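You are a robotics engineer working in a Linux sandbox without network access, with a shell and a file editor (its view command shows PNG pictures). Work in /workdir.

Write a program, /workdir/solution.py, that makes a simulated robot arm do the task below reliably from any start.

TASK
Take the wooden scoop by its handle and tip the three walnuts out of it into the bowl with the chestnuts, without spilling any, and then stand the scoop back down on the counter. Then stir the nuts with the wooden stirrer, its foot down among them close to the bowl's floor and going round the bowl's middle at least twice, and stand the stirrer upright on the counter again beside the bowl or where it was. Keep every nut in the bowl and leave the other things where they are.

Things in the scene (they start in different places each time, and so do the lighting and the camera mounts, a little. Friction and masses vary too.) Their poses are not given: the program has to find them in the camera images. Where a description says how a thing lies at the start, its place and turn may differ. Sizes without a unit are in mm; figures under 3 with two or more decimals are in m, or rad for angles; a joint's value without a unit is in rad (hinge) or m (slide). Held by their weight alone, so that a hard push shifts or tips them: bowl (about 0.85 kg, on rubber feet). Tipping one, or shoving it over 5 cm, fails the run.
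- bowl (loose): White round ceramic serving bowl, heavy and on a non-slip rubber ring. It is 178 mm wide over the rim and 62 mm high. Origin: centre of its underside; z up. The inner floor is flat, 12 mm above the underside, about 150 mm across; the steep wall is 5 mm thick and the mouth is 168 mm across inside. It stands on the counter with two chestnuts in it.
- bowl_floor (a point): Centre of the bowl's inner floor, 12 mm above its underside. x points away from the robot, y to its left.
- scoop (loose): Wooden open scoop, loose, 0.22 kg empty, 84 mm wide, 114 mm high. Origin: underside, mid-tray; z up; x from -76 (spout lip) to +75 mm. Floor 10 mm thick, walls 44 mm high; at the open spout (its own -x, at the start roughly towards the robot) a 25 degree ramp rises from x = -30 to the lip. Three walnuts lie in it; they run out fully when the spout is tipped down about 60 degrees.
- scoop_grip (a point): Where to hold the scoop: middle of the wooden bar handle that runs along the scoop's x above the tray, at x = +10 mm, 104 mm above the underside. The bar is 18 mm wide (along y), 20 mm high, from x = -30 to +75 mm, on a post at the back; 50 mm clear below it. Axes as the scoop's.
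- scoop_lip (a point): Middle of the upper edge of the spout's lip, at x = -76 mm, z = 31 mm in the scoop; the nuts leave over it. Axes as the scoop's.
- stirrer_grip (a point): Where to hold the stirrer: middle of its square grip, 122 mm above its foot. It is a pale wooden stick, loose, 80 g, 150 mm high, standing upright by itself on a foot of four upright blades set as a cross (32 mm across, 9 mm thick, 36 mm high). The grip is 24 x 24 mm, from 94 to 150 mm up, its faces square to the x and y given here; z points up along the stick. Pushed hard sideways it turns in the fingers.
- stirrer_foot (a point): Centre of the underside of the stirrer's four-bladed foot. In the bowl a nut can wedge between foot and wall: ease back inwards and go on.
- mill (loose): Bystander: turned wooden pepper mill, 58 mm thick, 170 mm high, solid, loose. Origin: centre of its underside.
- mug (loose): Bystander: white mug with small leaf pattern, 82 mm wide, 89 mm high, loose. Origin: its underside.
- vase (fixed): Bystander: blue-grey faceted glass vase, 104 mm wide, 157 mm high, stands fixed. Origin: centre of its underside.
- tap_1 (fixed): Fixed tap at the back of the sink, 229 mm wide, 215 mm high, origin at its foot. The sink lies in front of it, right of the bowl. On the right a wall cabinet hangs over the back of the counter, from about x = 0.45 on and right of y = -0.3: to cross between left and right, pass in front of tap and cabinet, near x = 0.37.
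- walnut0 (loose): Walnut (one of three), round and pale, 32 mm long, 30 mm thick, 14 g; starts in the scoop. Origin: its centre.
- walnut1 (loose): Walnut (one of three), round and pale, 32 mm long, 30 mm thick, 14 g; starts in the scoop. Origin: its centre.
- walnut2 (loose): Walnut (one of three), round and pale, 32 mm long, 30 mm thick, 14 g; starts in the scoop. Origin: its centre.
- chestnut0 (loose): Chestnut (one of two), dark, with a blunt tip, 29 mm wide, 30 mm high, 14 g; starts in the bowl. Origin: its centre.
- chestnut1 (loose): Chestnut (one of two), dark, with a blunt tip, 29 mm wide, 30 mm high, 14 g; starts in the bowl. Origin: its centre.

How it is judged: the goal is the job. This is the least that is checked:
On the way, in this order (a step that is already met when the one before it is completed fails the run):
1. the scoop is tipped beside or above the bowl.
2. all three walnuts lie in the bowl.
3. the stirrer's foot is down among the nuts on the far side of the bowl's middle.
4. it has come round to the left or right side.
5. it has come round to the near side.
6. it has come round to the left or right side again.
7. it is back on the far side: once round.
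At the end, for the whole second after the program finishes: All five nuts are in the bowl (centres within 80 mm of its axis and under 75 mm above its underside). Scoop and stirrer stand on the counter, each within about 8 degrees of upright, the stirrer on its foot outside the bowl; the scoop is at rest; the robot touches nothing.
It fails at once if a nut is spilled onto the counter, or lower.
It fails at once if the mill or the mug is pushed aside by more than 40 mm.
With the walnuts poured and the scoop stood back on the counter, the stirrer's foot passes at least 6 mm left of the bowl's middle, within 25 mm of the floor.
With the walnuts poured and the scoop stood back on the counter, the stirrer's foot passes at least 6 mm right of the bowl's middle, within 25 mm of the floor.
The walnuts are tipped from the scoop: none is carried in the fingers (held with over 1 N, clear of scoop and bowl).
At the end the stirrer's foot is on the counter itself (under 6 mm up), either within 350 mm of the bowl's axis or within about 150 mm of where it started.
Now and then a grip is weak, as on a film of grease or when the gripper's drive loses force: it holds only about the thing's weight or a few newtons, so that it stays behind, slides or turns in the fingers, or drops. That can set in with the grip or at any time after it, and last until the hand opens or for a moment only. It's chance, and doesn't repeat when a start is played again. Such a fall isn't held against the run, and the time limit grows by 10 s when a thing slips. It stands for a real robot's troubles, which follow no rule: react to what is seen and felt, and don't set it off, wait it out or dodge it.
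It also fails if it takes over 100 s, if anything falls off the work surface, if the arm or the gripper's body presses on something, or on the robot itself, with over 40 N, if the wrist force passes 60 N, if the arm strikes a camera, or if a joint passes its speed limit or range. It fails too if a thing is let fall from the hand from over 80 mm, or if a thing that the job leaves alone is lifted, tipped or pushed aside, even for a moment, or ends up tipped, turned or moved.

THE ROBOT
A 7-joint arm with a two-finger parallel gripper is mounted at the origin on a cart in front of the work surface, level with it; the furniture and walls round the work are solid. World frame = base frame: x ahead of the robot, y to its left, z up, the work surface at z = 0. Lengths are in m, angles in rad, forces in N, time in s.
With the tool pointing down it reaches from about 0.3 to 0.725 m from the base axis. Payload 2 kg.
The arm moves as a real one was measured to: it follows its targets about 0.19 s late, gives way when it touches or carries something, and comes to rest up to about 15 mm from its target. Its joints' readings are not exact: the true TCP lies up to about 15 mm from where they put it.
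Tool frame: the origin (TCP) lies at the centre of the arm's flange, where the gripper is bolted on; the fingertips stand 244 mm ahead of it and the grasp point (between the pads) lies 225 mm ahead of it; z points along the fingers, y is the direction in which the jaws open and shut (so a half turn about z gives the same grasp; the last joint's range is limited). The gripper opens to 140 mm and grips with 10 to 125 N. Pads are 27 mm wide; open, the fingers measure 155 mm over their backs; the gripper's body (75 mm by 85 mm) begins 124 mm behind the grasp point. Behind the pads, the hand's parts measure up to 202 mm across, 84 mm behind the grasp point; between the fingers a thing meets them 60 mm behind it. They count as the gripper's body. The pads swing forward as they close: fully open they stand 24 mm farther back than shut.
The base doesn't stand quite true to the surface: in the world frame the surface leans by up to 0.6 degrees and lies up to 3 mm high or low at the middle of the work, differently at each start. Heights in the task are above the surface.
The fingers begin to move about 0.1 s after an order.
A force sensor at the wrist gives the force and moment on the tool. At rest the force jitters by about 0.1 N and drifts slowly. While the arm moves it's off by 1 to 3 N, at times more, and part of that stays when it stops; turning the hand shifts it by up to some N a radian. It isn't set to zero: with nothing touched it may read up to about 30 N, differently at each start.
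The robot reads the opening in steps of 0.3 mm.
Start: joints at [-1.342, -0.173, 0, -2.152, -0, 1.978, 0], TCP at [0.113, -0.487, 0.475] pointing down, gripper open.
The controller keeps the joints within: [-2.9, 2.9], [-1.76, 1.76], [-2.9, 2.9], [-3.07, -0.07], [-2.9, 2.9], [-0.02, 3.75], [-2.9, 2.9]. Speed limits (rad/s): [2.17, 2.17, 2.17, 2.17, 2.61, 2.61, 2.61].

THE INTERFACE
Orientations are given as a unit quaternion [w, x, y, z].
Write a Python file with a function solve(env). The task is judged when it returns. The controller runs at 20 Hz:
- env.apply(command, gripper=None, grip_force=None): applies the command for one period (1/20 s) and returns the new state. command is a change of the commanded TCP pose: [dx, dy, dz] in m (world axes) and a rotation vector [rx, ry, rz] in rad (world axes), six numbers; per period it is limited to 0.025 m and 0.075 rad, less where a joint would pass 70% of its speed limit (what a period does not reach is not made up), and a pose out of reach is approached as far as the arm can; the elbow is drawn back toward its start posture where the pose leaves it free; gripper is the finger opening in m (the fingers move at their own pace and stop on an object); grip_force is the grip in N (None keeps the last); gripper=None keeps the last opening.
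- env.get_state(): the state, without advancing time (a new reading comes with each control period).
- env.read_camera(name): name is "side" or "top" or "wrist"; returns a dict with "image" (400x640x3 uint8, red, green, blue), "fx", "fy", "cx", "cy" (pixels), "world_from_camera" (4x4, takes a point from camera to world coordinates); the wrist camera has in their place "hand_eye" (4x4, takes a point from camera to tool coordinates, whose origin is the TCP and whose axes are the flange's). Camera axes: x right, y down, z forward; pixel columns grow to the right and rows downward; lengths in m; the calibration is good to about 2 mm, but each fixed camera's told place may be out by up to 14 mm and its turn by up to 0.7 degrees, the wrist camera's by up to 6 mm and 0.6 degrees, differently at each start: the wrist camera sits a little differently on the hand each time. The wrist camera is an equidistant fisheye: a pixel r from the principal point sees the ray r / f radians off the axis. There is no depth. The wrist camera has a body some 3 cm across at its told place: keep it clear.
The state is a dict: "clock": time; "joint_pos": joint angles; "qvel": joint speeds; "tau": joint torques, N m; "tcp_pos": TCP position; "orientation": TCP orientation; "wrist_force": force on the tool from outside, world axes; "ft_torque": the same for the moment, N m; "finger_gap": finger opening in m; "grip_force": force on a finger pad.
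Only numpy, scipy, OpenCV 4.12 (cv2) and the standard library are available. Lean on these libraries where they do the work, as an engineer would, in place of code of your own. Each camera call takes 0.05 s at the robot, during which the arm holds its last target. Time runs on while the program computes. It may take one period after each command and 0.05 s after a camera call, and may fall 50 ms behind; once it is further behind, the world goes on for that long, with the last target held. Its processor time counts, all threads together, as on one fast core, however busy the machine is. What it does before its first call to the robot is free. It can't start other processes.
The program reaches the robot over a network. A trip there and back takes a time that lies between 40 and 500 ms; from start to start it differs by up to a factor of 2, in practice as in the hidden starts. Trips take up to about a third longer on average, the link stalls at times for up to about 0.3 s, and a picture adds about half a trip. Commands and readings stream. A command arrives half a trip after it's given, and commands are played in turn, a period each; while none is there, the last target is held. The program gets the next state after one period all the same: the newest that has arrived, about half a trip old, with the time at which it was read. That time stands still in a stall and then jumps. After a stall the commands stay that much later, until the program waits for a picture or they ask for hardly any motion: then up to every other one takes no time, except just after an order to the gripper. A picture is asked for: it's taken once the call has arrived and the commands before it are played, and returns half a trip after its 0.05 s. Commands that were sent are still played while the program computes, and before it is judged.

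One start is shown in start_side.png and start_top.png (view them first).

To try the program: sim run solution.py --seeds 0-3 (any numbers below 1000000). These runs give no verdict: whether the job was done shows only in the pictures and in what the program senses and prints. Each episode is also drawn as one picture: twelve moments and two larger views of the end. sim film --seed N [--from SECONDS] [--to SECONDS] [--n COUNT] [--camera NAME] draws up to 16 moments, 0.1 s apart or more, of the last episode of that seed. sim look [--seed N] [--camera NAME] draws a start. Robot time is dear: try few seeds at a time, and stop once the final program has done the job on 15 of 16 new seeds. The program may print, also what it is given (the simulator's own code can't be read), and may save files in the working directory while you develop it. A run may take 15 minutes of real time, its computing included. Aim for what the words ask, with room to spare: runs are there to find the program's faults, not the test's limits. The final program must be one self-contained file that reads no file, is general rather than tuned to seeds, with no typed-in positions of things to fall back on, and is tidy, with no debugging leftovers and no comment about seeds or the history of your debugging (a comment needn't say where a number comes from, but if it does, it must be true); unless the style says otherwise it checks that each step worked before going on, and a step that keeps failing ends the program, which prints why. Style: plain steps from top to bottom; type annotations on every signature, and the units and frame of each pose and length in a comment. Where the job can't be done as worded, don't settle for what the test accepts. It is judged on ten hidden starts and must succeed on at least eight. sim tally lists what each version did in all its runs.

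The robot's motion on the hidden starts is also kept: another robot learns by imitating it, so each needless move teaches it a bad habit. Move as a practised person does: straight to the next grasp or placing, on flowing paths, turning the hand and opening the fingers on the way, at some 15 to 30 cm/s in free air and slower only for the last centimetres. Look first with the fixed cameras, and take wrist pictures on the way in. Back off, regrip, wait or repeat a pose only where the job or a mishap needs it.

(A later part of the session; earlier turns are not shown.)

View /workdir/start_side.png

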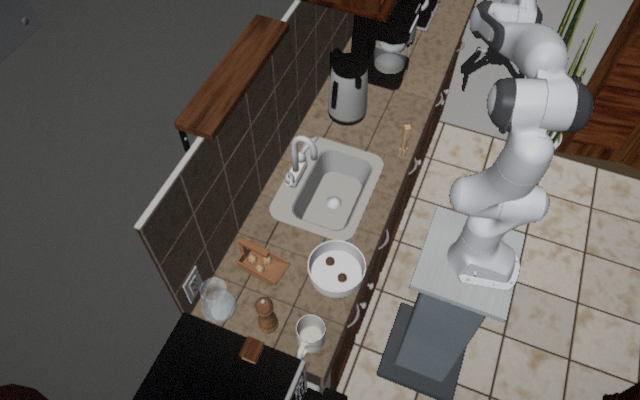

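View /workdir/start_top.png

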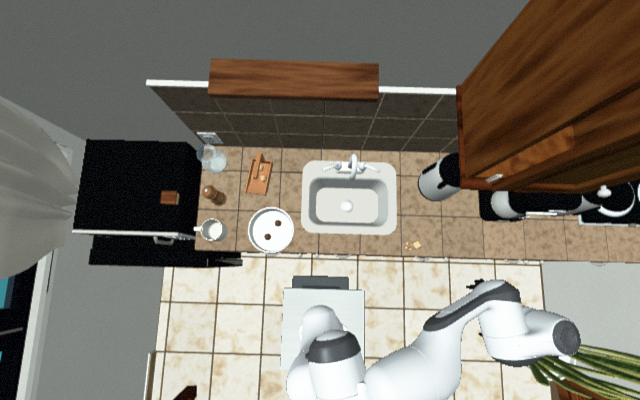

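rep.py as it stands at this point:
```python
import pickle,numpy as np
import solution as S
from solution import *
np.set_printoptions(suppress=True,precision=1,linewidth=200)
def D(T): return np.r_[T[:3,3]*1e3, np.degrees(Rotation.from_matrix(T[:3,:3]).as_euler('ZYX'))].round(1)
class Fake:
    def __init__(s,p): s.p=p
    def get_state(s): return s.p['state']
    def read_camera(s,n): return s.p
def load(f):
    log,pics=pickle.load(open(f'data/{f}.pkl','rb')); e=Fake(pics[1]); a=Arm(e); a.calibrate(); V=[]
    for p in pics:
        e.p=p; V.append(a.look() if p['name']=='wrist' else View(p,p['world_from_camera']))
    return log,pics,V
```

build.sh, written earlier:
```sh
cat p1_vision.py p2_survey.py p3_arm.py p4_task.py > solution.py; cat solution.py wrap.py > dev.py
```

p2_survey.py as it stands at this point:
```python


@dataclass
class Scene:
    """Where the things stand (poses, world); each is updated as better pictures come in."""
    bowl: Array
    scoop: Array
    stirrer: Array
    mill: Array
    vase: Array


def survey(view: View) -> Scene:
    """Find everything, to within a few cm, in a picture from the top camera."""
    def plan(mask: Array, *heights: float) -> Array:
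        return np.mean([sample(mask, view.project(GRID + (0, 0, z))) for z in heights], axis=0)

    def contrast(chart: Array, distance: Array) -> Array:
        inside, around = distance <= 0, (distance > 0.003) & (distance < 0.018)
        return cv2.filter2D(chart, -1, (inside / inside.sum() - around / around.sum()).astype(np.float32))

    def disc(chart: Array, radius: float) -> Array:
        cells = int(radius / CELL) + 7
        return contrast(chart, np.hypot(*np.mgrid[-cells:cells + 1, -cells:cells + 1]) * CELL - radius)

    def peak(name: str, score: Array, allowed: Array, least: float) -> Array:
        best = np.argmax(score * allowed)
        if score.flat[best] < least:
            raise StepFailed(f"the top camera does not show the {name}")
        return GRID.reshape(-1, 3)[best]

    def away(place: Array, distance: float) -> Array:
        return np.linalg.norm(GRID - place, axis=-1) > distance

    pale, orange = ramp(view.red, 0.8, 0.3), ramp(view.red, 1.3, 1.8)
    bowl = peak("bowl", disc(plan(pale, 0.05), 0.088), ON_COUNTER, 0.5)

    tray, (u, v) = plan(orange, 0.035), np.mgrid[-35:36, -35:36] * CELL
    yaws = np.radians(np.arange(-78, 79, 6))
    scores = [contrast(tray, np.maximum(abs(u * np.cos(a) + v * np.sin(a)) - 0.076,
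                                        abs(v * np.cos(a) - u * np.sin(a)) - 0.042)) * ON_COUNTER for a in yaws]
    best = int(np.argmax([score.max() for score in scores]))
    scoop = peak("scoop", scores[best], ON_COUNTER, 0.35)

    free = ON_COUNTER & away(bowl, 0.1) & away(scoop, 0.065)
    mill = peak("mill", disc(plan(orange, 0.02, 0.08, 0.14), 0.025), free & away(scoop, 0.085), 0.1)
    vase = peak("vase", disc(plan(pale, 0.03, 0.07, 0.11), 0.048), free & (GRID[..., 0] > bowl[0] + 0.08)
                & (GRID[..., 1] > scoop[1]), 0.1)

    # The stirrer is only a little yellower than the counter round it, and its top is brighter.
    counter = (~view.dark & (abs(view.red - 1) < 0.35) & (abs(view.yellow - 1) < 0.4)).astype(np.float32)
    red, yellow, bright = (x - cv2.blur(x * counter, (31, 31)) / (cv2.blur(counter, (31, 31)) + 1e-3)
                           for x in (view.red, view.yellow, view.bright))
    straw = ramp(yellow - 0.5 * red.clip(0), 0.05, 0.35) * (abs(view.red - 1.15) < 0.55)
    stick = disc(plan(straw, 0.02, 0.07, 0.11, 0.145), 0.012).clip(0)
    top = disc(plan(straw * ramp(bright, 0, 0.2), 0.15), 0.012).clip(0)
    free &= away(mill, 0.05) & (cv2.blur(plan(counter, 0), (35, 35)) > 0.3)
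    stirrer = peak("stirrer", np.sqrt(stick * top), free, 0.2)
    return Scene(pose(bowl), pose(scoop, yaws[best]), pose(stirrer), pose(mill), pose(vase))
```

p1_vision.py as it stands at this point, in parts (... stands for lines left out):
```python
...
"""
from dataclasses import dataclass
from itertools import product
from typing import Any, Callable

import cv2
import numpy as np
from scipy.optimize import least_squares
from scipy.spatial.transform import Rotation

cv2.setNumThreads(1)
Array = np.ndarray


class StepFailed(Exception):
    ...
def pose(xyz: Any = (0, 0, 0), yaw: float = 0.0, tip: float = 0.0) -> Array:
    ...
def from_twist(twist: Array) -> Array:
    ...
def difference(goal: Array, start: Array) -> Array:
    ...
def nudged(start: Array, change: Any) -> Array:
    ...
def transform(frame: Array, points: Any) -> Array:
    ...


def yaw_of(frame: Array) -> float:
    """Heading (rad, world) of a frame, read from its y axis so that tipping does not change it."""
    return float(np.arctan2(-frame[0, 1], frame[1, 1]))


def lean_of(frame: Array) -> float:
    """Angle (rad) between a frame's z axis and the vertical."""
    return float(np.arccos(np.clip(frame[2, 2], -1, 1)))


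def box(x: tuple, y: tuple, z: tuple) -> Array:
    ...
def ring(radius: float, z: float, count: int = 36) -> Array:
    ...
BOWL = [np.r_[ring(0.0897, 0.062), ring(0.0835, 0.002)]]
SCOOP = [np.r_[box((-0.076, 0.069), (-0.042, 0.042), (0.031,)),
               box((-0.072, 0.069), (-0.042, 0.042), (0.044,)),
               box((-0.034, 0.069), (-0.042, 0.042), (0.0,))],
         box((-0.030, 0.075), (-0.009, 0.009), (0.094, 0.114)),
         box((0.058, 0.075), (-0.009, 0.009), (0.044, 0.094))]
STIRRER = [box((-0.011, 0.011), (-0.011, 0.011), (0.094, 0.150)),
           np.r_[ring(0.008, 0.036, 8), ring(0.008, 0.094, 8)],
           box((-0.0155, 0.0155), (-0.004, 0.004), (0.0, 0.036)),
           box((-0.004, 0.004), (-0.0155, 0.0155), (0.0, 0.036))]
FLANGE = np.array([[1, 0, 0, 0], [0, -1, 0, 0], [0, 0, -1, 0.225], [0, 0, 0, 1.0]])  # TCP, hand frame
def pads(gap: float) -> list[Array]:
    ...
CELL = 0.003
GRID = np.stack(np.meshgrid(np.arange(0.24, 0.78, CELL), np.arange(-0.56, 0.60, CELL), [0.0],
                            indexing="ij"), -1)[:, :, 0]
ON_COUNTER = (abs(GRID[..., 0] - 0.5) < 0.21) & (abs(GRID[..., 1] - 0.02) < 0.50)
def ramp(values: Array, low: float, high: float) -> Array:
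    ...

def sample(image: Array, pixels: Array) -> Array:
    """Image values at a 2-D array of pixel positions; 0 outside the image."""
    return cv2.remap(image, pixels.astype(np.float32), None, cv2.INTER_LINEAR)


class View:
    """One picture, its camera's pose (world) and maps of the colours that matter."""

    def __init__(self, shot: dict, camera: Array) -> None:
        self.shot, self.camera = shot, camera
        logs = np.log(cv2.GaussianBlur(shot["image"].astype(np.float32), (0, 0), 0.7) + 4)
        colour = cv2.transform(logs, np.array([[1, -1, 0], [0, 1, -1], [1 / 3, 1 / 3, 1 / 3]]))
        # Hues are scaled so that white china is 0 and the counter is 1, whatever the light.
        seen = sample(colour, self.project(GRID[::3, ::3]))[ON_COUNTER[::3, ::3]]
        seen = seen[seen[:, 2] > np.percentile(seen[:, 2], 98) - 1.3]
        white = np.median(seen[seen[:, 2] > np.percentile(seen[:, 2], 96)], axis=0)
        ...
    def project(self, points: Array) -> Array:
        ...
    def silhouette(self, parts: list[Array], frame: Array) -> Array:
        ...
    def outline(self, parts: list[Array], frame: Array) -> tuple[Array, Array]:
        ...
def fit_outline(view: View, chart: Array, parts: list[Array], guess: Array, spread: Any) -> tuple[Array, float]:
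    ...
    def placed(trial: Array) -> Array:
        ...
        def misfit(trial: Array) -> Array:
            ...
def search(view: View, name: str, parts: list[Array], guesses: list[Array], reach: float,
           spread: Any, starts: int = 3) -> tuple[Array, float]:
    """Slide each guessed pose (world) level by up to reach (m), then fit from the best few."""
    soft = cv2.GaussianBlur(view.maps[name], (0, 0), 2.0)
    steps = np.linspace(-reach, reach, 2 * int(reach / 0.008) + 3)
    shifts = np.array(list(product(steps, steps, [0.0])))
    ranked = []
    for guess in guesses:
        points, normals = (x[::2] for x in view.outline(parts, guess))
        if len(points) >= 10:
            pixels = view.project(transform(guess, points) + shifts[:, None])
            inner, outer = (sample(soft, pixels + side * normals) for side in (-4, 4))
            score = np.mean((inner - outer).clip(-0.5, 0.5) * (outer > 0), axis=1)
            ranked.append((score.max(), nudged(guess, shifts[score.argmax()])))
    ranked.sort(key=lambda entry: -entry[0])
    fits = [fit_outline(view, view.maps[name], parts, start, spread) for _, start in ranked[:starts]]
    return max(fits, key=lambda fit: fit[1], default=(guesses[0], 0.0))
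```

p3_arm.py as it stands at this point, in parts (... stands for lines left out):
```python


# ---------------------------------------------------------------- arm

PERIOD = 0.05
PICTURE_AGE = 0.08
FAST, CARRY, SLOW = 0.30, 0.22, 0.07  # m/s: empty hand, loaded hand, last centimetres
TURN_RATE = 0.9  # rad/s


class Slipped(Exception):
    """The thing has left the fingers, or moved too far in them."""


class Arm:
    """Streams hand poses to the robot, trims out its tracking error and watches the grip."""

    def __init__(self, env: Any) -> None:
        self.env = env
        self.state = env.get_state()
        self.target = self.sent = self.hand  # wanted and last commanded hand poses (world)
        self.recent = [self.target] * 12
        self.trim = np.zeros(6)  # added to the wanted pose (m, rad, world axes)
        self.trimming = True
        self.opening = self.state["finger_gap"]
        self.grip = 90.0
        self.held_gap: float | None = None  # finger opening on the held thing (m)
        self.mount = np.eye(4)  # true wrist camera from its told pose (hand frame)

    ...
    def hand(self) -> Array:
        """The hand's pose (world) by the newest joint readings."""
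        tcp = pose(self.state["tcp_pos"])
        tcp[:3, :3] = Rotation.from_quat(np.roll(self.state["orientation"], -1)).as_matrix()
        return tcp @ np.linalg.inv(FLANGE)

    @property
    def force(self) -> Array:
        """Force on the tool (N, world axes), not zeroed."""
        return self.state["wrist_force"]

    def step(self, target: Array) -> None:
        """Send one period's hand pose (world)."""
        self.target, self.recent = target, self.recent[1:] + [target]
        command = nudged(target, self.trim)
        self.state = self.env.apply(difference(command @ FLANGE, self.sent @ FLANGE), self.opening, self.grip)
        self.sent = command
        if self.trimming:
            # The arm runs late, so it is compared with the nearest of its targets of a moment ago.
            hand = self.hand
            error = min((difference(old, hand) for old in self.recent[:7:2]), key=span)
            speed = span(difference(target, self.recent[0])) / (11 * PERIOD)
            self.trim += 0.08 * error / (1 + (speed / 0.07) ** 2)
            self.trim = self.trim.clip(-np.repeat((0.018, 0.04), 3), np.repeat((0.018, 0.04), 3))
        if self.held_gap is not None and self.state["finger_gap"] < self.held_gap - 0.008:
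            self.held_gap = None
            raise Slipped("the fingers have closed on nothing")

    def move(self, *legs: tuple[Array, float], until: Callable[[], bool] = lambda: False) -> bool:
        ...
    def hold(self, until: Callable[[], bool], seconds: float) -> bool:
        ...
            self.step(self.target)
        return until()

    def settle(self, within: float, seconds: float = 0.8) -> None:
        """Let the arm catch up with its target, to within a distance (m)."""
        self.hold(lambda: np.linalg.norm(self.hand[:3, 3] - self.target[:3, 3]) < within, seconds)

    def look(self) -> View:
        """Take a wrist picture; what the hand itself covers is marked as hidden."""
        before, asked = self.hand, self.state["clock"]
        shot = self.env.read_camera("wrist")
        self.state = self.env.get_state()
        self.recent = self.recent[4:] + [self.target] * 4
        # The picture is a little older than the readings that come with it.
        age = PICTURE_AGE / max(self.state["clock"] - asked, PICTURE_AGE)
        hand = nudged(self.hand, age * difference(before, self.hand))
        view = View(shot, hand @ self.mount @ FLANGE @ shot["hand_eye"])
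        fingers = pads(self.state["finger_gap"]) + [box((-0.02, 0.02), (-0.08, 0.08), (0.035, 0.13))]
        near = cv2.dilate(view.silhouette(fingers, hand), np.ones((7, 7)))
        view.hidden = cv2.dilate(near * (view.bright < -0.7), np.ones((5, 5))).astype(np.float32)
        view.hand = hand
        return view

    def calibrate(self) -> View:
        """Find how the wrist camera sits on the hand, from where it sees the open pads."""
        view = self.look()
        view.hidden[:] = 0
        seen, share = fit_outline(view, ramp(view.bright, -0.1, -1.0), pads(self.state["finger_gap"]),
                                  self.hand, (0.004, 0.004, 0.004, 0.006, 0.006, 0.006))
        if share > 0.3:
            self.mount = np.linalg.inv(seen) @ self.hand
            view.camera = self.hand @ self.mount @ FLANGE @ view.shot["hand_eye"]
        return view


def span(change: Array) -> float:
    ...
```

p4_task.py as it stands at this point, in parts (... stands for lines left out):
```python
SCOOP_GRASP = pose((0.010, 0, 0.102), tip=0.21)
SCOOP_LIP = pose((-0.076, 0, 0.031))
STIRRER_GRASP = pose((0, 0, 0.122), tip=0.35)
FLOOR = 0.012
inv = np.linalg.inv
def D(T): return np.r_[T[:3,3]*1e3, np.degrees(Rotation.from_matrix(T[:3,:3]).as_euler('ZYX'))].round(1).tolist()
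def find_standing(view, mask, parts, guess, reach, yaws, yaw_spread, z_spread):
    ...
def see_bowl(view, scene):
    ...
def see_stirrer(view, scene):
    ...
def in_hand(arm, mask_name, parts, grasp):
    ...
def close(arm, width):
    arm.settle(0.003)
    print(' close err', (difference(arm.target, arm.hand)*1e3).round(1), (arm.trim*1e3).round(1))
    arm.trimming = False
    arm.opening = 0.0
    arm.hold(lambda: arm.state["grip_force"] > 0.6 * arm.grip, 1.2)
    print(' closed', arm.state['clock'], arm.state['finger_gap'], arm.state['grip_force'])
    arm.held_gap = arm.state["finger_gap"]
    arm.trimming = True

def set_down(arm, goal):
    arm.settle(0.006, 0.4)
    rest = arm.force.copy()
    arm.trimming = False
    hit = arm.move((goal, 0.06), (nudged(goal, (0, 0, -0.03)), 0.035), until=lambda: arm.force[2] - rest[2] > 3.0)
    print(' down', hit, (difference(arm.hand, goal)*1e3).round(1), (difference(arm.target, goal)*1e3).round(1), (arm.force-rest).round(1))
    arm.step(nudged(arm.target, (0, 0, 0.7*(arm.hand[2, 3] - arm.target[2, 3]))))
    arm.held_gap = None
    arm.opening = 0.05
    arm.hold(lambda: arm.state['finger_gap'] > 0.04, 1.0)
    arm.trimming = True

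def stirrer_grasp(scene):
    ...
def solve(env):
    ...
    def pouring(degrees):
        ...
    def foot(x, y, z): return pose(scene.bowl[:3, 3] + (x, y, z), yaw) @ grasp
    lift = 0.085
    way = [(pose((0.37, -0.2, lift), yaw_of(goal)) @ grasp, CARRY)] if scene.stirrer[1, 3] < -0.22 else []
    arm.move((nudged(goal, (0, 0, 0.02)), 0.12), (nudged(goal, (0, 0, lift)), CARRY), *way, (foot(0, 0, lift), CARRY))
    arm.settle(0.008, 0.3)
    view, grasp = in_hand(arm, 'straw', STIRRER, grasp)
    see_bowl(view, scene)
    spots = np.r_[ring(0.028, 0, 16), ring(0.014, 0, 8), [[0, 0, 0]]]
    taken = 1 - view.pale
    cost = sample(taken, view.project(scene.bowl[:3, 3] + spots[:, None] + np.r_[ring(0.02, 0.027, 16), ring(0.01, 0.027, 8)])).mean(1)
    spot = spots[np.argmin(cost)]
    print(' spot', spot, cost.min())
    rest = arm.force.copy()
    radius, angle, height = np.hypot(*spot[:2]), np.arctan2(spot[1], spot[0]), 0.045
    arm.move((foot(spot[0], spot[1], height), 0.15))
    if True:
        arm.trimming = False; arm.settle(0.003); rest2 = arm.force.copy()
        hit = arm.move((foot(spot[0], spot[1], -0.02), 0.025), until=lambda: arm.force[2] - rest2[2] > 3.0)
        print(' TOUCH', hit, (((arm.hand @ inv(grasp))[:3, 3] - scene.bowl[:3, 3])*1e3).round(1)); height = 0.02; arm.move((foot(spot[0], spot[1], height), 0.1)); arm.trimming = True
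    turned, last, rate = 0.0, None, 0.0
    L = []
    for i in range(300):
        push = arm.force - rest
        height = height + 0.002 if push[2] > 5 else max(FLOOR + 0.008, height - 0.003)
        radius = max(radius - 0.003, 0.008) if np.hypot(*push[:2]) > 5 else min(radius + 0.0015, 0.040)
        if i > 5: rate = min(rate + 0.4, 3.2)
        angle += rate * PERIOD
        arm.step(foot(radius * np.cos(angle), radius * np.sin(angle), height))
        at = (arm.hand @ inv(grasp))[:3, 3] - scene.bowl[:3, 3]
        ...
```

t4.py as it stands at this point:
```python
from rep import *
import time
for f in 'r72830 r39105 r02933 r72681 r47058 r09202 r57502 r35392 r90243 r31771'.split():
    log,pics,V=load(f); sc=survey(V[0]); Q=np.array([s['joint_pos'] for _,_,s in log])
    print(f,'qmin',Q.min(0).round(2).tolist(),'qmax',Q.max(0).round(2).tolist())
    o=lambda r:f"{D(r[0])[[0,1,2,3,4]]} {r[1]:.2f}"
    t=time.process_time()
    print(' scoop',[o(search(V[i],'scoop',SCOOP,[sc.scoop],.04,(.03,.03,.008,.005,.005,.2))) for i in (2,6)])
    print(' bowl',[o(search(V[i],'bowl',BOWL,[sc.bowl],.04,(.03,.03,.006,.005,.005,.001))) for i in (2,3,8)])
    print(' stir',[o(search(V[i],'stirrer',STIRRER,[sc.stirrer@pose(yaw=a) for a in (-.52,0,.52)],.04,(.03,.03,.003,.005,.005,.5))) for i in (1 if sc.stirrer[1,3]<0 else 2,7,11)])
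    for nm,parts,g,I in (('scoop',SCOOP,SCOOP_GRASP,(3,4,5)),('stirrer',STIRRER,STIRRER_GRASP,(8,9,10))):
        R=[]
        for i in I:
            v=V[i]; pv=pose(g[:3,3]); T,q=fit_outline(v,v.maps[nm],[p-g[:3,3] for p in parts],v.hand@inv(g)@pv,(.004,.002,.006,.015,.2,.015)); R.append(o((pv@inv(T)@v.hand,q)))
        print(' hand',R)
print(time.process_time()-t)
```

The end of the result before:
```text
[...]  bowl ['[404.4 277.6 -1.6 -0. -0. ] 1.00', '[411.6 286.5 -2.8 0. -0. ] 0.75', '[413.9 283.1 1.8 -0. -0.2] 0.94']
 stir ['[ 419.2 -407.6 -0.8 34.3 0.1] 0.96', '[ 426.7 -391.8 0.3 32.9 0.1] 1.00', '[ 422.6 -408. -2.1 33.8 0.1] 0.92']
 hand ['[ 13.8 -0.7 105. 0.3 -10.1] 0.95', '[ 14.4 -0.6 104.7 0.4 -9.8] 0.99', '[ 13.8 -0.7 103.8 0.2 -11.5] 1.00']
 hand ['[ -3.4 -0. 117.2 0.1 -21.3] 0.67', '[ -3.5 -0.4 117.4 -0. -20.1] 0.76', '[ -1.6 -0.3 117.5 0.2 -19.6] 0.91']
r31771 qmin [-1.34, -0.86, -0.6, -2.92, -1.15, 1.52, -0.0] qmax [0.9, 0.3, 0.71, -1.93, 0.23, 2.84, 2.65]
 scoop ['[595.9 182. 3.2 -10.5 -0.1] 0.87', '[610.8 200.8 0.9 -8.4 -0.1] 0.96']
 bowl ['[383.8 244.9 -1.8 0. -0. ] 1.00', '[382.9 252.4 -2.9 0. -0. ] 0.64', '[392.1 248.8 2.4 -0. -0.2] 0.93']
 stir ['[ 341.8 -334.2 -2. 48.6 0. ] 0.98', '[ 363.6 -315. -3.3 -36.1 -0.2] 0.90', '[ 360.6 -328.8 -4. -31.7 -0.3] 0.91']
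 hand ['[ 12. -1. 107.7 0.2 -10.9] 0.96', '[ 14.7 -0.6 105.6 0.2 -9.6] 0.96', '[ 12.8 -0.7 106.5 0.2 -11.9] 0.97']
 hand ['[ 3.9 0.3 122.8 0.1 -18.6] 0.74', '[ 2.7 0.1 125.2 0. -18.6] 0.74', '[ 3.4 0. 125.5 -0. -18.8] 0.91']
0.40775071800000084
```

```bash
cd /workdir; cat > p2_survey.py <<'E'


# ---------------------------------------------------------------- the things

@dataclass
class Thing:
    """Something to be picked up."""
    name: str
    parts: list[Array]
    width: float  # between the pads when held (m)
    grip: Array  # the hand pose to hold it with (its own frame)
    pose: Array  # where it was last seen out of the hand (world)
    home: Array | None = None  # where it was first picked up (world)
    grasp: Array | None = None  # the hand pose it is actually held with (its own frame)
    shifted: bool = False  # it has moved in the fingers since they closed

    @property
    def upright(self) -> bool:
        return lean_of(self.pose) < 0.12


@dataclass
class Scene:
    bowl: Array  # pose (world)
    scoop: Thing
    stirrer: Thing


def survey(view: View) -> Scene:
    """Find bowl, scoop and stirrer, to within a few cm, in a picture from the top camera."""
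    def plan(mask: Array, *heights: float) -> Array:
        """The mask as seen from straight above, averaged over some heights (m)."""
        return np.mean([sample(mask, view.project(GRID + (0, 0, z))) for z in heights], axis=0)

    def contrast(chart: Array, distance: Array) -> Array:
        """Inside minus surround of a shape, given as distances (m) from its edge."""
        inside, around = distance <= 0, (distance > 0.003) & (distance < 0.018)
        return cv2.filter2D(chart, -1, (inside / inside.sum() - around / around.sum()).astype(np.float32))

    def disc(chart: Array, radius: float) -> Array:
        cells = int(radius / CELL) + 7
        return contrast(chart, np.hypot(*np.mgrid[-cells:cells + 1, -cells:cells + 1]) * CELL - radius)

    def peak(name: str, score: Array, least: float) -> Array:
        score = score * ON_COUNTER
        if score.max() < least:
            raise StepFailed(f"the top camera does not show the {name}")
        return GRID.reshape(-1, 3)[score.argmax()]

    def away(place: Array, distance: float) -> Array:
        return np.linalg.norm(GRID - place, axis=-1) > distance

    pale, orange = ramp(view.red, 0.8, 0.3), ramp(view.red, 1.3, 1.8)
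    bowl = peak("bowl", disc(plan(pale, 0.05), 0.088), 0.4)

    tray, (u, v) = plan(orange, 0.035), np.mgrid[-35:36, -35:36] * CELL
    yaws = np.radians(np.arange(-78, 79, 6))
    scores = [contrast(tray, np.maximum(abs(u * np.cos(yaw) + v * np.sin(yaw)) - 0.076,
                                        abs(v * np.cos(yaw) - u * np.sin(yaw)) - 0.042)) for yaw in yaws]
    best = np.argmax([score[ON_COUNTER].max() for score in scores])
    scoop = peak("scoop", scores[best], 0.3)

    free = away(bowl, 0.1) & away(scoop, 0.065)
    mill = peak("mill", disc(plan(orange, 0.02, 0.08, 0.14), 0.025) * free * away(scoop, 0.085), 0.0)

    # The stirrer is only a little yellower than the counter round it, and its top is brighter.
    counter = (~view.dark & (abs(view.red - 1) < 0.35) & (abs(view.yellow - 1) < 0.4)).astype(np.float32)
    red, yellow, bright = (x - cv2.blur(x * counter, (31, 31)) / (cv2.blur(counter, (31, 31)) + 1e-3)
                           for x in (view.red, view.yellow, view.bright))
    straw = ramp(yellow - 0.5 * red.clip(0), 0.05, 0.35) * (abs(view.red - 1.25) < 0.65)
    stick = disc(plan(straw, 0.02, 0.07, 0.11, 0.145), 0.012).clip(0)
    top = disc(plan(straw * ramp(bright, 0, 0.2), 0.15), 0.012).clip(0)
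    free &= away(mill, 0.05) & (cv2.blur(plan(counter, 0), (35, 35)) > 0.3)
    stirrer = peak("stirrer", np.sqrt(stick * top) * free, 0.15)

    # Both grips lean the wrist towards the robot, clear of the wall's shelf and cabinet.
    return Scene(pose(bowl),
                 Thing("scoop", SCOOP, 0.018, pose((0.010, 0, 0.101), tip=0.21), pose(scoop, yaws[best])),
                 Thing("stirrer", STIRRER, 0.024, pose((0, 0, 0.122), tip=0.35), pose(stirrer)))


def locate_bowl(view: View, scene: Scene) -> bool:
    """Update the bowl's pose from a wrist picture; False if it does not show."""
    found, share = search(view, "bowl", BOWL, [scene.bowl], 0.04, (0.03, 0.03, 0.006, 0.005, 0.005, 0.001))
    if share > 0.5:
        scene.bowl = pose(found[:3, 3])
    return share > 0.5


def locate(view: View, thing: Thing, guesses: list[Array] | None = None, reach: float = 0.04) -> bool:
    """Update a thing's pose from a wrist picture; False if it is not within reach (m) of a guess.

    The guesses (world) are all upright or all tipped; by default they are its last pose.
    """
    if guesses is None:
        turns = (0, -0.52, 0.52) if thing.name == "stirrer" and thing.upright else (0,)
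        guesses = [thing.pose @ pose(yaw=turn) for turn in turns]
    upright = lean_of(guesses[0]) < 0.12
    if upright:
        spread = (0.03, 0.03, 0.003 if thing.name == "stirrer" else 0.008, 0.005, 0.005, 0.4)
    elif thing.name == "stirrer":
        spread = (0.004, 0.03, 0.02, 0.2, 0.08, 0.6)
    else:
        spread = (0.03, 0.03, 0.02, 0.2, 0.2, 0.3)
    found, share = search(view, thing.name, thing.parts, guesses, reach, spread, 3 if len(guesses) < 9 else 8)
    if share < (0.68 if upright else 0.55):
        return False
    if upright:
        found = pose(found[:3, 3], yaw_of(found))
    elif thing.name == "stirrer":  # its spin does not matter: the pads square it up
        found = pose(found[:3, 3], np.arctan2(found[1, 2], found[0, 2]), -lean_of(found))
    thing.pose = found
    return True


def locate_in_hand(view: View, thing: Thing) -> None:
    """Update how a thing lies in the fingers, where it can slide and swing about the jaws' axis."""
    centre = pose(thing.grip[:3, 3])
    parts = [part - centre[:3, 3] for part in thing.parts]
    spread = (0.004, 0.002, 0.006, 0.015, 0.2, 0.015)
    expected = view.hand @ inv(thing.grasp) @ centre
    found, share = fit_outline(view, view.maps[thing.name], parts, expected, spread)
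    if share < 0.9:
        swings = [view.hand @ pose(tip=tip) @ pose((0, 0, slide))
                  for tip in np.arange(-1.5, 0.4, 0.1) for slide in (0, -0.012)]
        other, other_share = search(view, thing.name, parts, swings, 0.0, spread)
        if other_share > share + 0.08:
            found, share = other, other_share
    if share > 0.5:
        grasp = centre @ inv(found) @ view.hand
        grasp = pose((grasp[0, 3], 0, grasp[2, 3]), tip=tip_of(grasp))
        change = difference(grasp, thing.grasp)
        thing.shifted |= np.linalg.norm(change[:3]) > 0.014 or abs(change[4]) > 0.15
        thing.grasp = grasp


def walnuts_left(view: View, scoop: Thing) -> bool:
    """Whether a wrist picture shows a pale patch in the tray of the held scoop."""
    tray = view.silhouette([box((-0.055, 0.050), (-0.031, 0.031), (0.025,))], view.hand @ inv(scoop.grasp))
    tray = (tray > 0) & (view.hidden == 0)
    if not tray.any():
        return False
    pale = tray & (view.red < 0.7 * np.percentile(view.red[tray], 70)) & (view.bright > -0.5)
    return cv2.erode(pale.astype(np.uint8), np.ones((5, 5))).sum() > 40


def free_spot(view: View, bowl: Array) -> Array:
    """The spot near the bowl's middle (m, from its origin) with the most room between the nuts."""
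    spots = np.r_[ring(0.028, 0, 16), ring(0.018, 0, 8)]
    around = np.concatenate([ring(radius, 0.027, 16) for radius in (0.008, 0.016, 0.022, 0.028)])
    taken = sample(ramp(view.red, 0.3, 0.6), view.project(bowl[:3, 3] + spots[:, None] + around))
    return spots[np.argmin(taken @ np.repeat((8, 8, 4, 1), 16))]


def nuts_seen(view: View, bowl: Array) -> float:
    """How many nuts' worth of the bowl's floor is covered, by the areas in a wrist picture."""
    floor = view.silhouette([ring(0.074, 0.027)], bowl) > 0
    return float(np.mean(view.red[floor] > 0.45) * (0.074 / 0.015) ** 2)
E
python3 - <<'E'
def sub(f,a,b):
    s=open(f).read(); assert a in s,a; open(f,'w').write(s.replace(a,b))
sub('p1_vision.py','''def lean_of(''','''def tip_of(frame: Array) -> float:
    """Angle (rad) by which a frame's -x end is tipped down."""
    return float(np.arctan2(frame[2, 0], frame[2, 2]))


def lean_of(''')
sub('p1_vision.py','''def box(''','''def azimuth(frame: Array) -> float:
    """Direction (rad, world) in which a frame's origin lies from the robot's base."""
    return float(np.arctan2(frame[1, 3], frame[0, 3]))


def apart(one: Array, other: Array) -> float:
    """Level distance (m) between the origins of two poses."""
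    return float(np.linalg.norm(one[:2, 3] - other[:2, 3]))


def wrapped(angle: float) -> float:
    """The same angle (rad) within a half turn of zero."""
    return (angle + np.pi) % (2 * np.pi) - np.pi


def box(''')
sub('p1_vision.py','from scipy.optimize','from numpy.linalg import inv\nfrom scipy.optimize')
sub('p1_vision.py','''    """One picture, its camera's pose (world) and maps of the colours that matter."""

    def __init__(self, shot: dict, camera: Array) -> None:
        self.shot, self.camera = shot, camera
''','''    """One picture with maps of its colours, and the poses (world) of its camera and of the hand."""

    def __init__(self, shot: dict, camera: Array, hand: Array | None = None) -> None:
        self.shot, self.camera, self.hand = shot, camera, hand
''')
sub('p1_vision.py',"2 * int(reach / 0.008) + 3","2 * int(np.ceil(reach / 0.008)) + 1")
sub('p3_arm.py','''shot["hand_eye"])
        fingers''','''shot["hand_eye"], hand)
        fingers''')
sub('p3_arm.py',"        view.hand = hand\n","")
s=open('p3_arm.py').read().replace('np.linalg.inv','inv').replace("self.grip = 90.0\n        ","").replace("self.grip)","GRIP_FORCE)").replace("TURN_RATE = 0.9  # rad/s\n","TURN_RATE = 0.9  # rad/s\nGRIP_FORCE = 90.0\nOPENING = 0.046  # round a handle (m)\n")
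s=s.replace('''    """The thing has left the fingers, or moved too far in them."""''','''    """A thing is neither in the fingers nor where it was left."""''')
s=s.replace('''    def step(self''','''    def weak(self) -> bool:
        """Whether the pads press far less hard than they were told to."""
        return self.state["grip_force"] < 0.5 * GRIP_FORCE

    def step(self''')
s=s.replace('''    def look(self)''','''    def feel_down(self, *legs: tuple[Array, float]) -> bool:
        """Move down through the legs until something carries the hand (True), and rest on it."""
        rest, pushes = self.force[2], [0.0]

        def touching() -> bool:
            pushes.append(self.force[2] - rest)
            return min(pushes[-2:]) > 3.0

        touched = self.move(*legs, until=touching)
        if touched:
            self.trimming = False
            self.step(nudged(self.target, (0, 0, self.hand[2, 3] - self.target[2, 3] - 0.002)))
        return touched

    def release(self) -> None:
        """Open the fingers where they are."""
        self.held_gap, self.opening, self.trimming = None, OPENING, False
        self.hold(lambda: self.state["finger_gap"] > OPENING - 0.012, 1.0)
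        self.trimming = True

    def look(self)''')
s=s.replace('raise Slipped("the fingers have closed on nothing")','raise Slipped("it has slipped out of the fingers")')
s=s.replace("PICTURE_AGE = 0.08\n","PICTURE_AGE = 0.08  # by which a picture is older than the readings that come with it (s)\n").replace("        # The picture is a little older than the readings that come with it.\n","")
open('p3_arm.py','w').write(s)
E
cat > p4_task.py <<'E'


# ---------------------------------------------------------------- picking up and putting down

ATTEMPTS = 4
CARRY_HEIGHT = 0.082  # of a carried thing's underside, over the bowl's rim (m)
CROSSING = (0.38, -0.10)  # the way between left and right, in front of tap and cabinet (m, world)
Leg = tuple[Array, float]  # hand pose (world) and the speed (m/s) on the way to it


def raised(frame: Array, height: float) -> Array:
    """A pose lifted by a height (m)."""
    return nudged(frame, (0, 0, height))


def crossing(start: Array, goal: Array, speed: float) -> list[Leg]:
    """The leg that keeps the hand in front of the tap, if its way (world) changes sides."""
    if (start[1, 3] - CROSSING[1]) * (goal[1, 3] - CROSSING[1]) > 0:
        return []
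    part = (CROSSING[1] - start[1, 3]) / (goal[1, 3] - start[1, 3])
    middle = nudged(start, part * difference(goal, start))
    height = max(start[2, 3], goal[2, 3]) if start[0, 3] > 0.25 else middle[2, 3]
    return [(pose((*CROSSING, height), yaw_of(middle), min(tip_of(middle), 0.2)), speed)]


def grasp_pose(thing: Thing) -> Array:
    """The hand pose (world) that takes a thing by its grip, however it stands or lies."""
    if thing.name == "scoop":
        return thing.pose @ thing.grip
    if thing.upright:
        # Of its four faces, take the pair that leans the wrist away from the cabinet on the right.
        liked = max(0.7 * azimuth(thing.pose), -0.2)
        quarters = round(wrapped(liked - yaw_of(thing.pose)) / (np.pi / 2))
        thing.pose = thing.pose @ pose(yaw=quarters * np.pi / 2)
        return thing.pose @ thing.grip
    hand = thing.pose @ pose(thing.grip[:3, 3], tip=np.clip(lean_of(thing.pose), 0.35, 1.2))
    yaw = azimuth(hand) + np.clip(wrapped(yaw_of(hand) - azimuth(hand)), -2.7, 2.7)  # last joint's range
    return pose((*hand[:2, 3], max(hand[2, 3], thing.home[2, 3] + 0.026)), yaw, tip_of(hand))


def pick_up(arm: Arm, scene: Scene, thing: Thing) -> None:
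    """Go to a thing, place it exactly with a wrist picture on the way in, and close the fingers on it."""
    arm.opening = OPENING
    if span(difference(grasp_pose(thing), arm.target)) > 0.03:
        hover = grasp_pose(thing) @ pose((-0.010, 0, 0.068))
        legs = [(arm.target @ pose((0, 0, 0.095)), CARRY)] if arm.target[2, 3] < 0.17 else []
        legs += crossing(legs[0][0] if legs else arm.target, hover, FAST)
        arm.move(*legs, (hover @ pose((-0.012, 0, 0.012)), FAST), (hover, 0.15))
        arm.settle(0.008, 0.3)
        view = arm.look()
        if not locate(view, thing):
            raise Slipped("it is not where it was seen")
        if thing.home is None:
            thing.home = thing.pose
        if thing is scene.scoop:
            locate_bowl(view, scene)
            if scene.stirrer.pose[1, 3] > 0:
                locate(view, scene.stirrer)
        goal, rest = grasp_pose(thing), arm.force
        if arm.move((goal @ pose((0, 0, 0.03)), 0.15), (goal, SLOW),
                    until=lambda: np.linalg.norm(arm.force - rest) > 10):
            raise Slipped("the fingers have met something on the way down")
    else:
        arm.move((grasp_pose(thing), SLOW))
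    arm.settle(0.004)

    grasp = inv(thing.pose) @ arm.hand
    thing.grasp, thing.shifted = pose((grasp[0, 3], 0, grasp[2, 3]), tip=tip_of(grasp)), False
    arm.opening, arm.trimming = 0.0, False
    arm.hold(lambda: not arm.weak(), 0.9)
    arm.trimming = True
    if abs(arm.state["finger_gap"] - thing.width) > 0.008:
        raise Slipped("the fingers have not closed on its grip")
    arm.held_gap = min(arm.state["finger_gap"], thing.width)


def lift(arm: Arm, thing: Thing) -> list[Leg]:
    """The legs that take a held thing straight up to carrying height, if it is lower."""
    underside = np.concatenate([transform(arm.target @ inv(thing.grasp), part) for part in thing.parts])[:, 2]
    rise = CARRY_HEIGHT + thing.home[2, 3] - underside.min()
    return [(raised(arm.target, 0.2 * rise), 0.12), (raised(arm.target, rise), CARRY)] if rise > 0.02 else []


def holding(thing: Thing, place: Array) -> Array:
    """The hand pose (world) that holds a thing at a place, leaning no more than there is room for."""
    hand = place @ thing.grasp
    return pose(hand[:3, 3], yaw_of(hand), np.clip(tip_of(hand), 0.05, 1.05))


def put_down(arm: Arm, thing: Thing, place: Array, legs: list[Leg]) -> None:
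    """Carry a thing along the legs to a place (world), stand it there by feel and let go."""
    goal = holding(thing, place)
    if apart(arm.target, goal) > 0.02:
        above = raised(goal, CARRY_HEIGHT)
        legs = legs + crossing(legs[-1][0] if legs else arm.target, above, CARRY) + [(above, CARRY)]
    if legs or arm.target[2, 3] > goal[2, 3] + 0.03:
        arm.move(*legs, (raised(goal, 0.025), 0.15))
    locate_in_hand(arm.look(), thing)
    goal = holding(thing, place)
    arm.feel_down((raised(goal, min(0.012, arm.target[2, 3] - goal[2, 3])), SLOW), (raised(goal, -0.03), 0.035))
    let_go(arm, thing)


def let_go(arm: Arm, thing: Thing) -> None:
    """Open the fingers and see that the thing stays standing."""
    left = arm.hand @ inv(thing.grasp)
    thing.pose = pose(left[:3, 3], yaw_of(left))
    arm.release()
    if not locate(arm.look(), thing, reach=0.016):
        raise Slipped("it has not stayed standing")


def find_again(arm: Arm, scene: Scene, thing: Thing) -> None:
    """Rise above where a thing was lost and find it: upright, fallen over, or resting on the bowl."""
    arm.held_gap, arm.opening, arm.trimming = None, OPENING, True
    lost = arm.hand
    level = scene.bowl[2, 3]
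    for back in (0.0, 0.06):
        above = pose((min(lost[0, 3], 0.60) - back, lost[1, 3], 0.235), 0.4 * azimuth(lost), 0.25)
        arm.move((raised(arm.target, 0.235 - arm.target[2, 3]), CARRY), (above, CARRY))
        arm.settle(0.006, 0.5)
        view = arm.look()
        near_bowl = apart(lost, scene.bowl) < 0.18
        if near_bowl:
            locate_bowl(view, scene)

        def guess(height: float, yaw: float, tip: float = 0.0) -> Array:
            """The thing with its origin at a height (m) and its middle under the hand."""
            frame = pose((*lost[:2, 3], level + height), yaw, tip)
            return nudged(frame, -0.07 * frame[:3, 2] * (1, 1, 0))

        if thing is scene.scoop:
            yaws = yaw_of(lost) + np.arange(-0.9, 1.0, 0.3)
            groups = [[guess(0, yaw) for yaw in yaws]]
            if near_bowl:
                groups.append([guess(height, yaw, tip) for yaw in yaws[1:-1] for height in (0.03, 0.06)
                               for tip in (-0.5, -0.25, 0, 0.25, 0.5, 0.75)])
        else:
            height = FLOOR if apart(lost, scene.bowl) < 0.07 else 0.0
            yaws = np.arange(-np.pi, np.pi, np.pi / 12)
            groups = [[guess(height, yaw) for yaw in (0, -0.52, 0.52)],
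                      [guess(0.015, yaw, -1.58) for yaw in yaws]]
            if near_bowl:
                groups[1] += [guess(FLOOR + 0.013, yaw, tip) for yaw in yaws for tip in (-0.6, -0.9, -1.2)]
        if any(locate(view, thing, guesses, 0.12) for guesses in groups):
            return
    raise StepFailed(f"the {thing.name} cannot be found again")


def stands_on_counter(scene: Scene, thing: Thing) -> bool:
    """Whether a thing was last seen upright on the counter, outside the bowl and not far from it or home."""
    if thing.home is None or not thing.upright or thing.pose[2, 3] > scene.bowl[2, 3] + 0.02:
        return False
    return 0.095 < apart(thing.pose, scene.bowl) < 0.3 or apart(thing.pose, thing.home) < 0.03


# ---------------------------------------------------------------- pouring

FULL_TIP = 66  # degrees


def pouring_yaw(scene: Scene) -> float:
    """Heading (rad, world) at which a hand leaning far over the bowl stays clear of the robot's base."""
    return azimuth(scene.bowl) - 1.26


def pouring(scene: Scene, degrees: float) -> Array:
    """Hand pose (world) that tips the scoop about its lip, kept as low as the bowl's rim allows."""
    height = np.interp(degrees, (0, 15, 30, 45, 65), (0.111, 0.097, 0.085, 0.076, 0.072))
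    lip = scene.bowl @ pose(yaw=pouring_yaw(scene)) @ pose((0.025, 0, height), tip=np.radians(degrees))
    return holding_limit(lip @ inv(SCOOP_LIP) @ scene.scoop.grasp)


def holding_limit(hand: Array) -> Array:
    return pose(hand[:3, 3], yaw_of(hand), np.clip(tip_of(hand), -0.2, 1.42))


def tip_out(arm: Arm, scene: Scene) -> bool:
    """Carry the scoop to the bowl and tip it; True if it is then empty. A failing grip ends it early."""
    scoop = scene.scoop
    if arm.move(*lift(arm, scoop), (pouring(scene, 0), CARRY), until=arm.weak):
        return False
    locate_in_hand(arm.look(), scoop)
    if abs(tip_of(scoop.grasp) - tip_of(scoop.grip)) > 0.2 or scoop.grasp[2, 3] > scoop.grip[2, 3] + 0.016:
        return False
    # Slowest where the nuts start to roll.
    arm.move(*[(pouring(scene, degrees), speed) for degrees, speed in
               ((12, 0.15), (22, 0.08), (32, 0.08), (42, 0.08), (54, 0.12), (FULL_TIP, 0.12))], until=arm.weak)
    arm.settle(0.008, 0.3)
    view = arm.look()
    locate_in_hand(view, scoop)
    if walnuts_left(view, scoop) and not scoop.shifted and not arm.weak():
        arm.move((pouring(scene, 45), CARRY), (pouring(scene, FULL_TIP + 4), CARRY))
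        arm.hold(lambda: False, 0.6)
        view = arm.look()
        locate_in_hand(view, scoop)
    return not walnuts_left(view, scoop)


def pour_walnuts(arm: Arm, scene: Scene) -> None:
    """Empty the scoop into the bowl and stand it back where it was."""
    scoop, empty = scene.scoop, False
    for _ in range(ATTEMPTS):
        try:
            pick_up(arm, scene, scoop)
            empty = empty or tip_out(arm, scene)
            tipped = np.degrees(tip_of(arm.target) - tip_of(scoop.grip))
            if tipped > 10 and not scoop.shifted and apart(arm.target, scene.bowl) < 0.13 and arm.target[2, 3] > 0.165:
                legs = [(raised(pouring(scene, degrees), 0.006), CARRY)
                        for degrees in (50, 35, 20, 5) if degrees < tipped]
            else:
                legs = lift(arm, scoop) if apart(arm.target, scoop.home @ scoop.grasp) > 0.02 else []
            put_down(arm, scoop, scoop.home, legs)
        except Slipped as slip:
            print(f"Scoop: {slip}")
            find_again(arm, scene, scoop)
        if empty and stands_on_counter(scene, scoop):
            return
    raise StepFailed(f"the scoop is not emptied and back on the counter after {ATTEMPTS} attempts")


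# ---------------------------------------------------------------- stirring

STIR_RADIUS = 0.039  # of the foot's circle: wide enough to push nuts that lie at the wall (m)
STIR_HEIGHT = 0.007  # of the foot above the bowl's floor (m)
STIR_RATE = 3.2  # rad/s
STIR_TURNS = 2.3


def in_bowl(scene: Scene, yaw: float, foot: Any) -> Array:
    """Hand pose (world) that holds the stirrer upright with its foot at a point (m, from the bowl's origin)."""
    return pose(scene.bowl[:3, 3] + foot, yaw) @ scene.stirrer.grasp


def foot_of(arm: Arm, scene: Scene) -> Array:
    """Where the held stirrer's foot is (m, from the bowl's origin, world axes)."""
    return (arm.hand @ inv(scene.stirrer.grasp))[:3, 3] - scene.bowl[:3, 3]


def carry_to_bowl(arm: Arm, scene: Scene) -> bool:
    """Bring the stirrer upright over the bowl; False if the grip fails as it leaves the counter."""
    stirrer = scene.stirrer
    if not stirrer.upright:
        high = raised(arm.target, 0.23 - arm.target[2, 3])
        arm.move((high, CARRY), (pose(high[:3, 3], azimuth(high)), CARRY))
        over = in_bowl(scene, pouring_yaw(scene), (0, 0, CARRY_HEIGHT + 0.02))
        arm.move(*crossing(arm.target, over, CARRY), (pose(over[:3, 3], yaw_of(over), 0.2), CARRY), (over, CARRY))
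        return True
    legs = lift(arm, stirrer)
    over = in_bowl(scene, np.clip(yaw_of(arm.target), 0.0, 0.9), (0, 0, CARRY_HEIGHT))
    legs += crossing(legs[-1][0] if legs else arm.target, over, CARRY) + [(over, CARRY)]
    start = arm.target
    return not arm.move(*legs, until=lambda: arm.weak() and apart(arm.target, start) < 0.015)


def enter_bowl(arm: Arm, scene: Scene) -> None:
    """Lower the stirrer between the nuts until its foot is felt to touch the floor."""
    yaw = yaw_of(arm.target)
    for _ in range(3):
        arm.settle(0.008, 0.3)
        view = arm.look()
        locate_in_hand(view, scene.stirrer)
        locate_bowl(view, scene)
        spot = free_spot(view, scene.bowl)
        touched = arm.feel_down((in_bowl(scene, yaw, spot + (0, 0, 0.05)), 0.12),
                                (in_bowl(scene, yaw, spot + (0, 0, -0.025)), 0.045))
        if touched and foot_of(arm, scene)[2] < FLOOR + 0.013:
            return
        scene.stirrer.shifted |= not touched
        arm.trimming = True
        arm.move((in_bowl(scene, yaw, -spot + (0, 0, CARRY_HEIGHT)), 0.15))
    raise StepFailed("the stirrer's foot does not get down to the bowl's floor")


def circle(arm: Arm, scene: Scene) -> bool:
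    """Stir from where the foot touches the floor; True once it has been read to go round often enough."""
    yaw, foot = yaw_of(arm.target), foot_of(arm, scene)
    floor = height = foot[2]
    radius, angle, rate, turned = np.hypot(*foot[:2]), np.arctan2(foot[1], foot[0]), 0.0, 0.0
    rest, arm.trimming = scene.rest, True
    for _ in range(round(12 / PERIOD)):
        push = arm.force - rest
        # Ease inwards off a wedged nut, and upwards off one under the foot.
        radius = max(radius - 0.003, 0.012) if np.hypot(*push[:2]) > 5 else min(radius + 0.0012, STIR_RADIUS)
        height += 0.002 if push[2] > 5 else np.clip(floor + STIR_HEIGHT - height, -0.002, 0.003)
        rate = min(rate + 0.4, STIR_RATE)
        angle += rate * PERIOD
        arm.step(in_bowl(scene, yaw, (radius * np.cos(angle), radius * np.sin(angle), height)))
        before, foot = foot, foot_of(arm, scene)
        if foot[2] < floor + 0.02:
            turned += wrapped(np.arctan2(foot[1], foot[0]) - np.arctan2(before[1], before[0]))
        if turned > STIR_TURNS * 2 * np.pi:
            return True
        if arm.weak():
            break
    return False


def stir_nuts(arm: Arm, scene: Scene) -> None:
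    """Stir the nuts and stand the stirrer back where it was."""
    stirrer, stirred = scene.stirrer, False
    for _ in range(ATTEMPTS + 2):
        try:
            if arm.held_gap is None:
                pick_up(arm, scene, stirrer)
            if not (stirred and stirrer.upright):
                if not carry_to_bowl(arm, scene):
                    put_down(arm, stirrer, stirrer.pose, [])
                    continue
                enter_bowl(arm, scene)
                if arm.weak() or stirrer.shifted or not stirrer.upright:
                    let_go(arm, stirrer)  # it stands on the floor while the fingers take a new grip
                    continue
                if not circle(arm, scene):
                    continue
                arm.move((in_bowl(scene, yaw_of(arm.target), (0, 0, CARRY_HEIGHT)), 0.15))
                locate_in_hand(arm.look(), stirrer)
                stirred = not stirrer.shifted
                if not stirred:
                    continue
            put_down(arm, stirrer, stirrer.home, lift(arm, stirrer))
            arm.move((arm.target @ pose((0, 0, 0.07)), 0.15))
            arm.settle(0.008, 0.3)
            if not locate(arm.look(), stirrer, reach=0.016):
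                raise Slipped("it has not stayed standing")
        except Slipped as slip:
            print(f"Stirrer: {slip}")
            find_again(arm, scene, stirrer)
        if stirred and stands_on_counter(scene, stirrer):
            return
    raise StepFailed("the nuts are not stirred and the stirrer back on the counter, after repeated attempts")


# ---------------------------------------------------------------- the job

def solve(env: Any) -> None:
    """Look, pour, stir."""
    try:
        shot = env.read_camera("top")
        scene = survey(View(shot, shot["world_from_camera"]))
        arm = Arm(env)
        view = arm.calibrate()
        if scene.stirrer.pose[1, 3] < 0:
            locate(view, scene.stirrer)
        pour_walnuts(arm, scene)
        stir_nuts(arm, scene)
        print("Done: walnuts poured, nuts stirred, scoop and stirrer standing.")
    except StepFailed as failure:
        print(f"Stopped: {failure}")
E
python3 - <<'E'
def sub(f,a,b):
    s=open(f).read(); assert a in s,a; open(f,'w').write(s.replace(a,b))
sub('p1_vision.py','FLANGE =','''FLOOR = 0.012  # the bowl's inner floor above its underside (m)
SCOOP_LIP = pose((-0.076, 0, 0.031))  # scoop frame
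FLANGE =''')
sub('p4_task.py','''    rest, arm.trimming = scene.rest, True
''','''    arm.trimming = True
''')
sub('p4_task.py',"arm.force - rest\n        # Ease","arm.force - arm.rest\n        # Ease")
sub('p4_task.py',"goal, rest = grasp_pose(thing), arm.force","goal = grasp_pose(thing)")
sub('p4_task.py',"np.linalg.norm(arm.force - rest) > 10","np.linalg.norm(arm.push) > 10")
sub('p4_task.py',"push = arm.force - arm.rest","push = arm.push")
sub('p3_arm.py','''    def force(self) -> Array:
        """Force on the tool (N, world axes), not zeroed."""
        return self.state["wrist_force"]''','''    def push(self) -> Array:
        """Force on the tool (N, world axes), zeroed at the last picture."""
        return self.state["wrist_force"] - self.rest''')
sub('p3_arm.py',"rest, pushes = self.force[2], [0.0]","pushes = [0.0]")
sub('p3_arm.py',"self.force[2] - rest","self.push[2]")
sub('p3_arm.py',"        self.recent = self.recent[4:]",'        self.rest = self.state["wrist_force"]\n        self.recent = self.recent[4:]')
sub('p3_arm.py',"        self.trimming = True\n        self.opening",'        self.trimming = True\n        self.rest = self.state["wrist_force"]\n        self.opening')
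sub('p4_task.py','''    return holding_limit(lip @ inv(SCOOP_LIP) @ scene.scoop.grasp)


def holding_limit(hand: Array) -> Array:
    return pose(hand[:3, 3], yaw_of(hand), np.clip(tip_of(hand), -0.2, 1.42))''','''    hand = lip @ inv(SCOOP_LIP) @ scene.scoop.grasp
    return pose(hand[:3, 3], yaw_of(hand), min(tip_of(hand), 1.42))  # the last joint's range ends soon after''')
E
cat > wrap.py <<'E'


_solve = solve
INJECT = {}
def D(T): return '[%.0f %.0f %.0f y%.0f t%.0f]' % (*T[:3,3]*1e3, np.degrees(yaw_of(T)), np.degrees(tip_of(T)))
def solve(env):
    import pickle
    G=globals(); T=lambda: '%.1f'%env.get_state()['clock']; last=[0]; flags={}
    def tap(name, show):
        f=G[name]
        def g(*a,**k):
            flags.setdefault(name,T())
            r=f(*a,**k); m=show(r,*a)
            if m: print(T(),m)
            return r
        G[name]=g
    def keep(r,*a): last[0]=round(r[1],2)
    tap('search',keep)
    tap('locate',lambda r,v,t,*a:f'{t.name} {r} {D(t.pose)} {last[0]}')
    tap('locate_bowl',lambda r,v,s:f'bowl {D(s.bowl)} {last[0]} nuts {nuts_seen(v,s.bowl):.1f}')
    tap('locate_in_hand',lambda r,v,t:f'held {D(t.grasp)} {"SHIFTED" if t.shifted else ""}')
    tap('walnuts_left',lambda r,*a:'WALNUTS LEFT' if r else '')
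    tap('enter_bowl',lambda r,a,s:f'floor {(foot_of(a,s)*1e3).round()}')
    tap('circle',lambda r,*a:f'circle {r}')
    tap('pick_up',lambda r,a,s,t:f'picked {D(t.grasp)}')
    tap('put_down',lambda *a:''); tap('tip_out',lambda *a:''); tap('carry_to_bowl',lambda *a:'')
    fd=Arm.feel_down
    def feel(s,*l):
        r=fd(s,*l)
        if not r: print('NO TOUCH')
        return r
    Arm.feel_down=feel
    key='%05d'%(int(abs(env.get_state()['wrist_force'][0])*1e4)%100000); inj=INJECT.get(key)
    class Rec:
        def __init__(s): s.log=[]; s.pics=[]; s.on=None
        def fake(s,st): return dict(st,grip_force=88.) if s.on and inj[2]=='grease' and st['grip_force']>3 else st
        def apply(s,c,g=None,f=None):
            if inj and inj[0] in flags and s.on is None and float(T())>float(flags[inj[0]])+inj[1] and g==0:
                s.on=True; s.t0=float(T()); s.gap=env.get_state()['finger_gap']; print(T(),'INJECT',inj)
            if s.on and (g>0 or float(T())>s.t0+inj[3]): s.on=False
            st=env.apply(c,(s.gap+.008 if s.on and inj[2]=='drop' else g),(10 if s.on else f)); s.log.append((np.array(c),g,st))
            if s.on and inj[2]=='drop': st=dict(st,grip_force=88.)
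            return s.fake(st)
        def get_state(s): return s.fake(env.get_state())
        def read_camera(s,n):
            b=env.get_state(); p=env.read_camera(n); s.pics.append(dict(p,name=n,before=b,state=env.get_state())); return p
    r=Rec(); name=f'data/r{key}.pkl'; print(name)
    try: _solve(r)
    finally:
        g=[(round(s['clock'],1),round(s['grip_force']),round(s['finger_gap']*1e3,1)) for (_,o,s),(_,_,p) in zip(r.log[1:],r.log) if o==0 and s['grip_force']<p['grip_force']-6]
        Q=np.array([s['joint_pos'] for _,_,s in r.log]); print('dips',g,'q4min %.2f q7max %.2f'%(Q[:,3].min(),abs(Q[:,6]).max()))
        pickle.dump((r.log,r.pics),open(name,'wb'))
E
sh build.sh; python3 - <<'E'
from rep import *
for f in 'r72830 r39105 r02933 r72681 r47058 r09202 r57502 r35392 r90243 r31771'.split():
    log,pics,V=load(f); sc=survey(V[0]); t=sc.scoop; t.grasp=t.grip; o=[]
    for i in (3,4,5): locate_in_hand(V[i],t); o.append(bool(walnuts_left(V[i],t)))
    s=sc.stirrer; s.grasp=s.grip
    for i in (8,9,10): locate_in_hand(V[i],s); o.append(D(s.grasp)[[0,2,4]])
    locate_bowl(V[8],sc); print(f,o,t.shifted,s.shifted,round(nuts_seen(V[8],sc.bowl),1),free_spot(V[8],sc.bowl)*1e3)
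E
```

```text
r72830 [True, False, False, array([  2.8, 122.6, -20.6]), array([  3.7, 121.7, -16. ]), array([  4.7, 120.9, -16. ])] False False 6.6 [-19.8 -19.8   0. ]
r39105 [True, False, False, array([ -0.1, 126.1, -18.9]), array([ -1.4, 127.4, -19.4]), array([ -1. , 128. , -19.5])] False False 6.2 [-25.9 -10.7   0. ]
r02933 [True, False, False, array([ -1.7, 119.9, -18.9]), array([ -2.7, 120.8, -18.8]), array([ -2.6, 121.3, -19.3])] False False 6.1 [10.7 25.9  0. ]
r72681 [True, False, False, array([  3.2, 120.8, -11.7]), array([  4.3, 117.3, -12.6]), array([  4.6, 116.7, -21.6])] False True 5.5 [-25.9  10.7   0. ]
r47058 [True, False, False, array([ -1.1, 123.3, -20.1]), array([ -1.6, 123.6, -20.3]), array([ -1.1, 124. , -20.4])] False False 6.8 [ 0. 28.  0.]
r09202 [True, False, False, array([  0.7, 120.1, -19.4]), array([  0.9, 120.3, -19.3]), array([  1. , 120.8, -19.2])] False False 6.1 [-25.9 -10.7   0. ]
r57502 [True, False, False, array([  0.3, 119.7, -19.6]), array([ -0.2, 120.3, -19.2]), array([  0.5, 120. , -19.6])] False False 6.3 [ 0. 18.  0.]
r35392 [True, False, False, array([ -1.8, 122.5, -20.7]), array([ -2.7, 124.1, -20.1]), array([ -2. , 124.2, -20.4])] False False 5.8 [-19.8 -19.8   0. ]
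r90243 [True, False, False, array([ -3.4, 117.2, -21.3]), array([ -4.6, 118.2, -20.4]), array([ -3.7, 119.3, -20.2])] False False 5.8 [-19.8 -19.8   0. ]
r31771 [True, False, False, array([  3.9, 122.8, -18.6]), array([  4.2, 123.7, -18.3]), array([  5.2, 123.7, -18.4])] False False 6.5 [ 0. 28.  0.]
```

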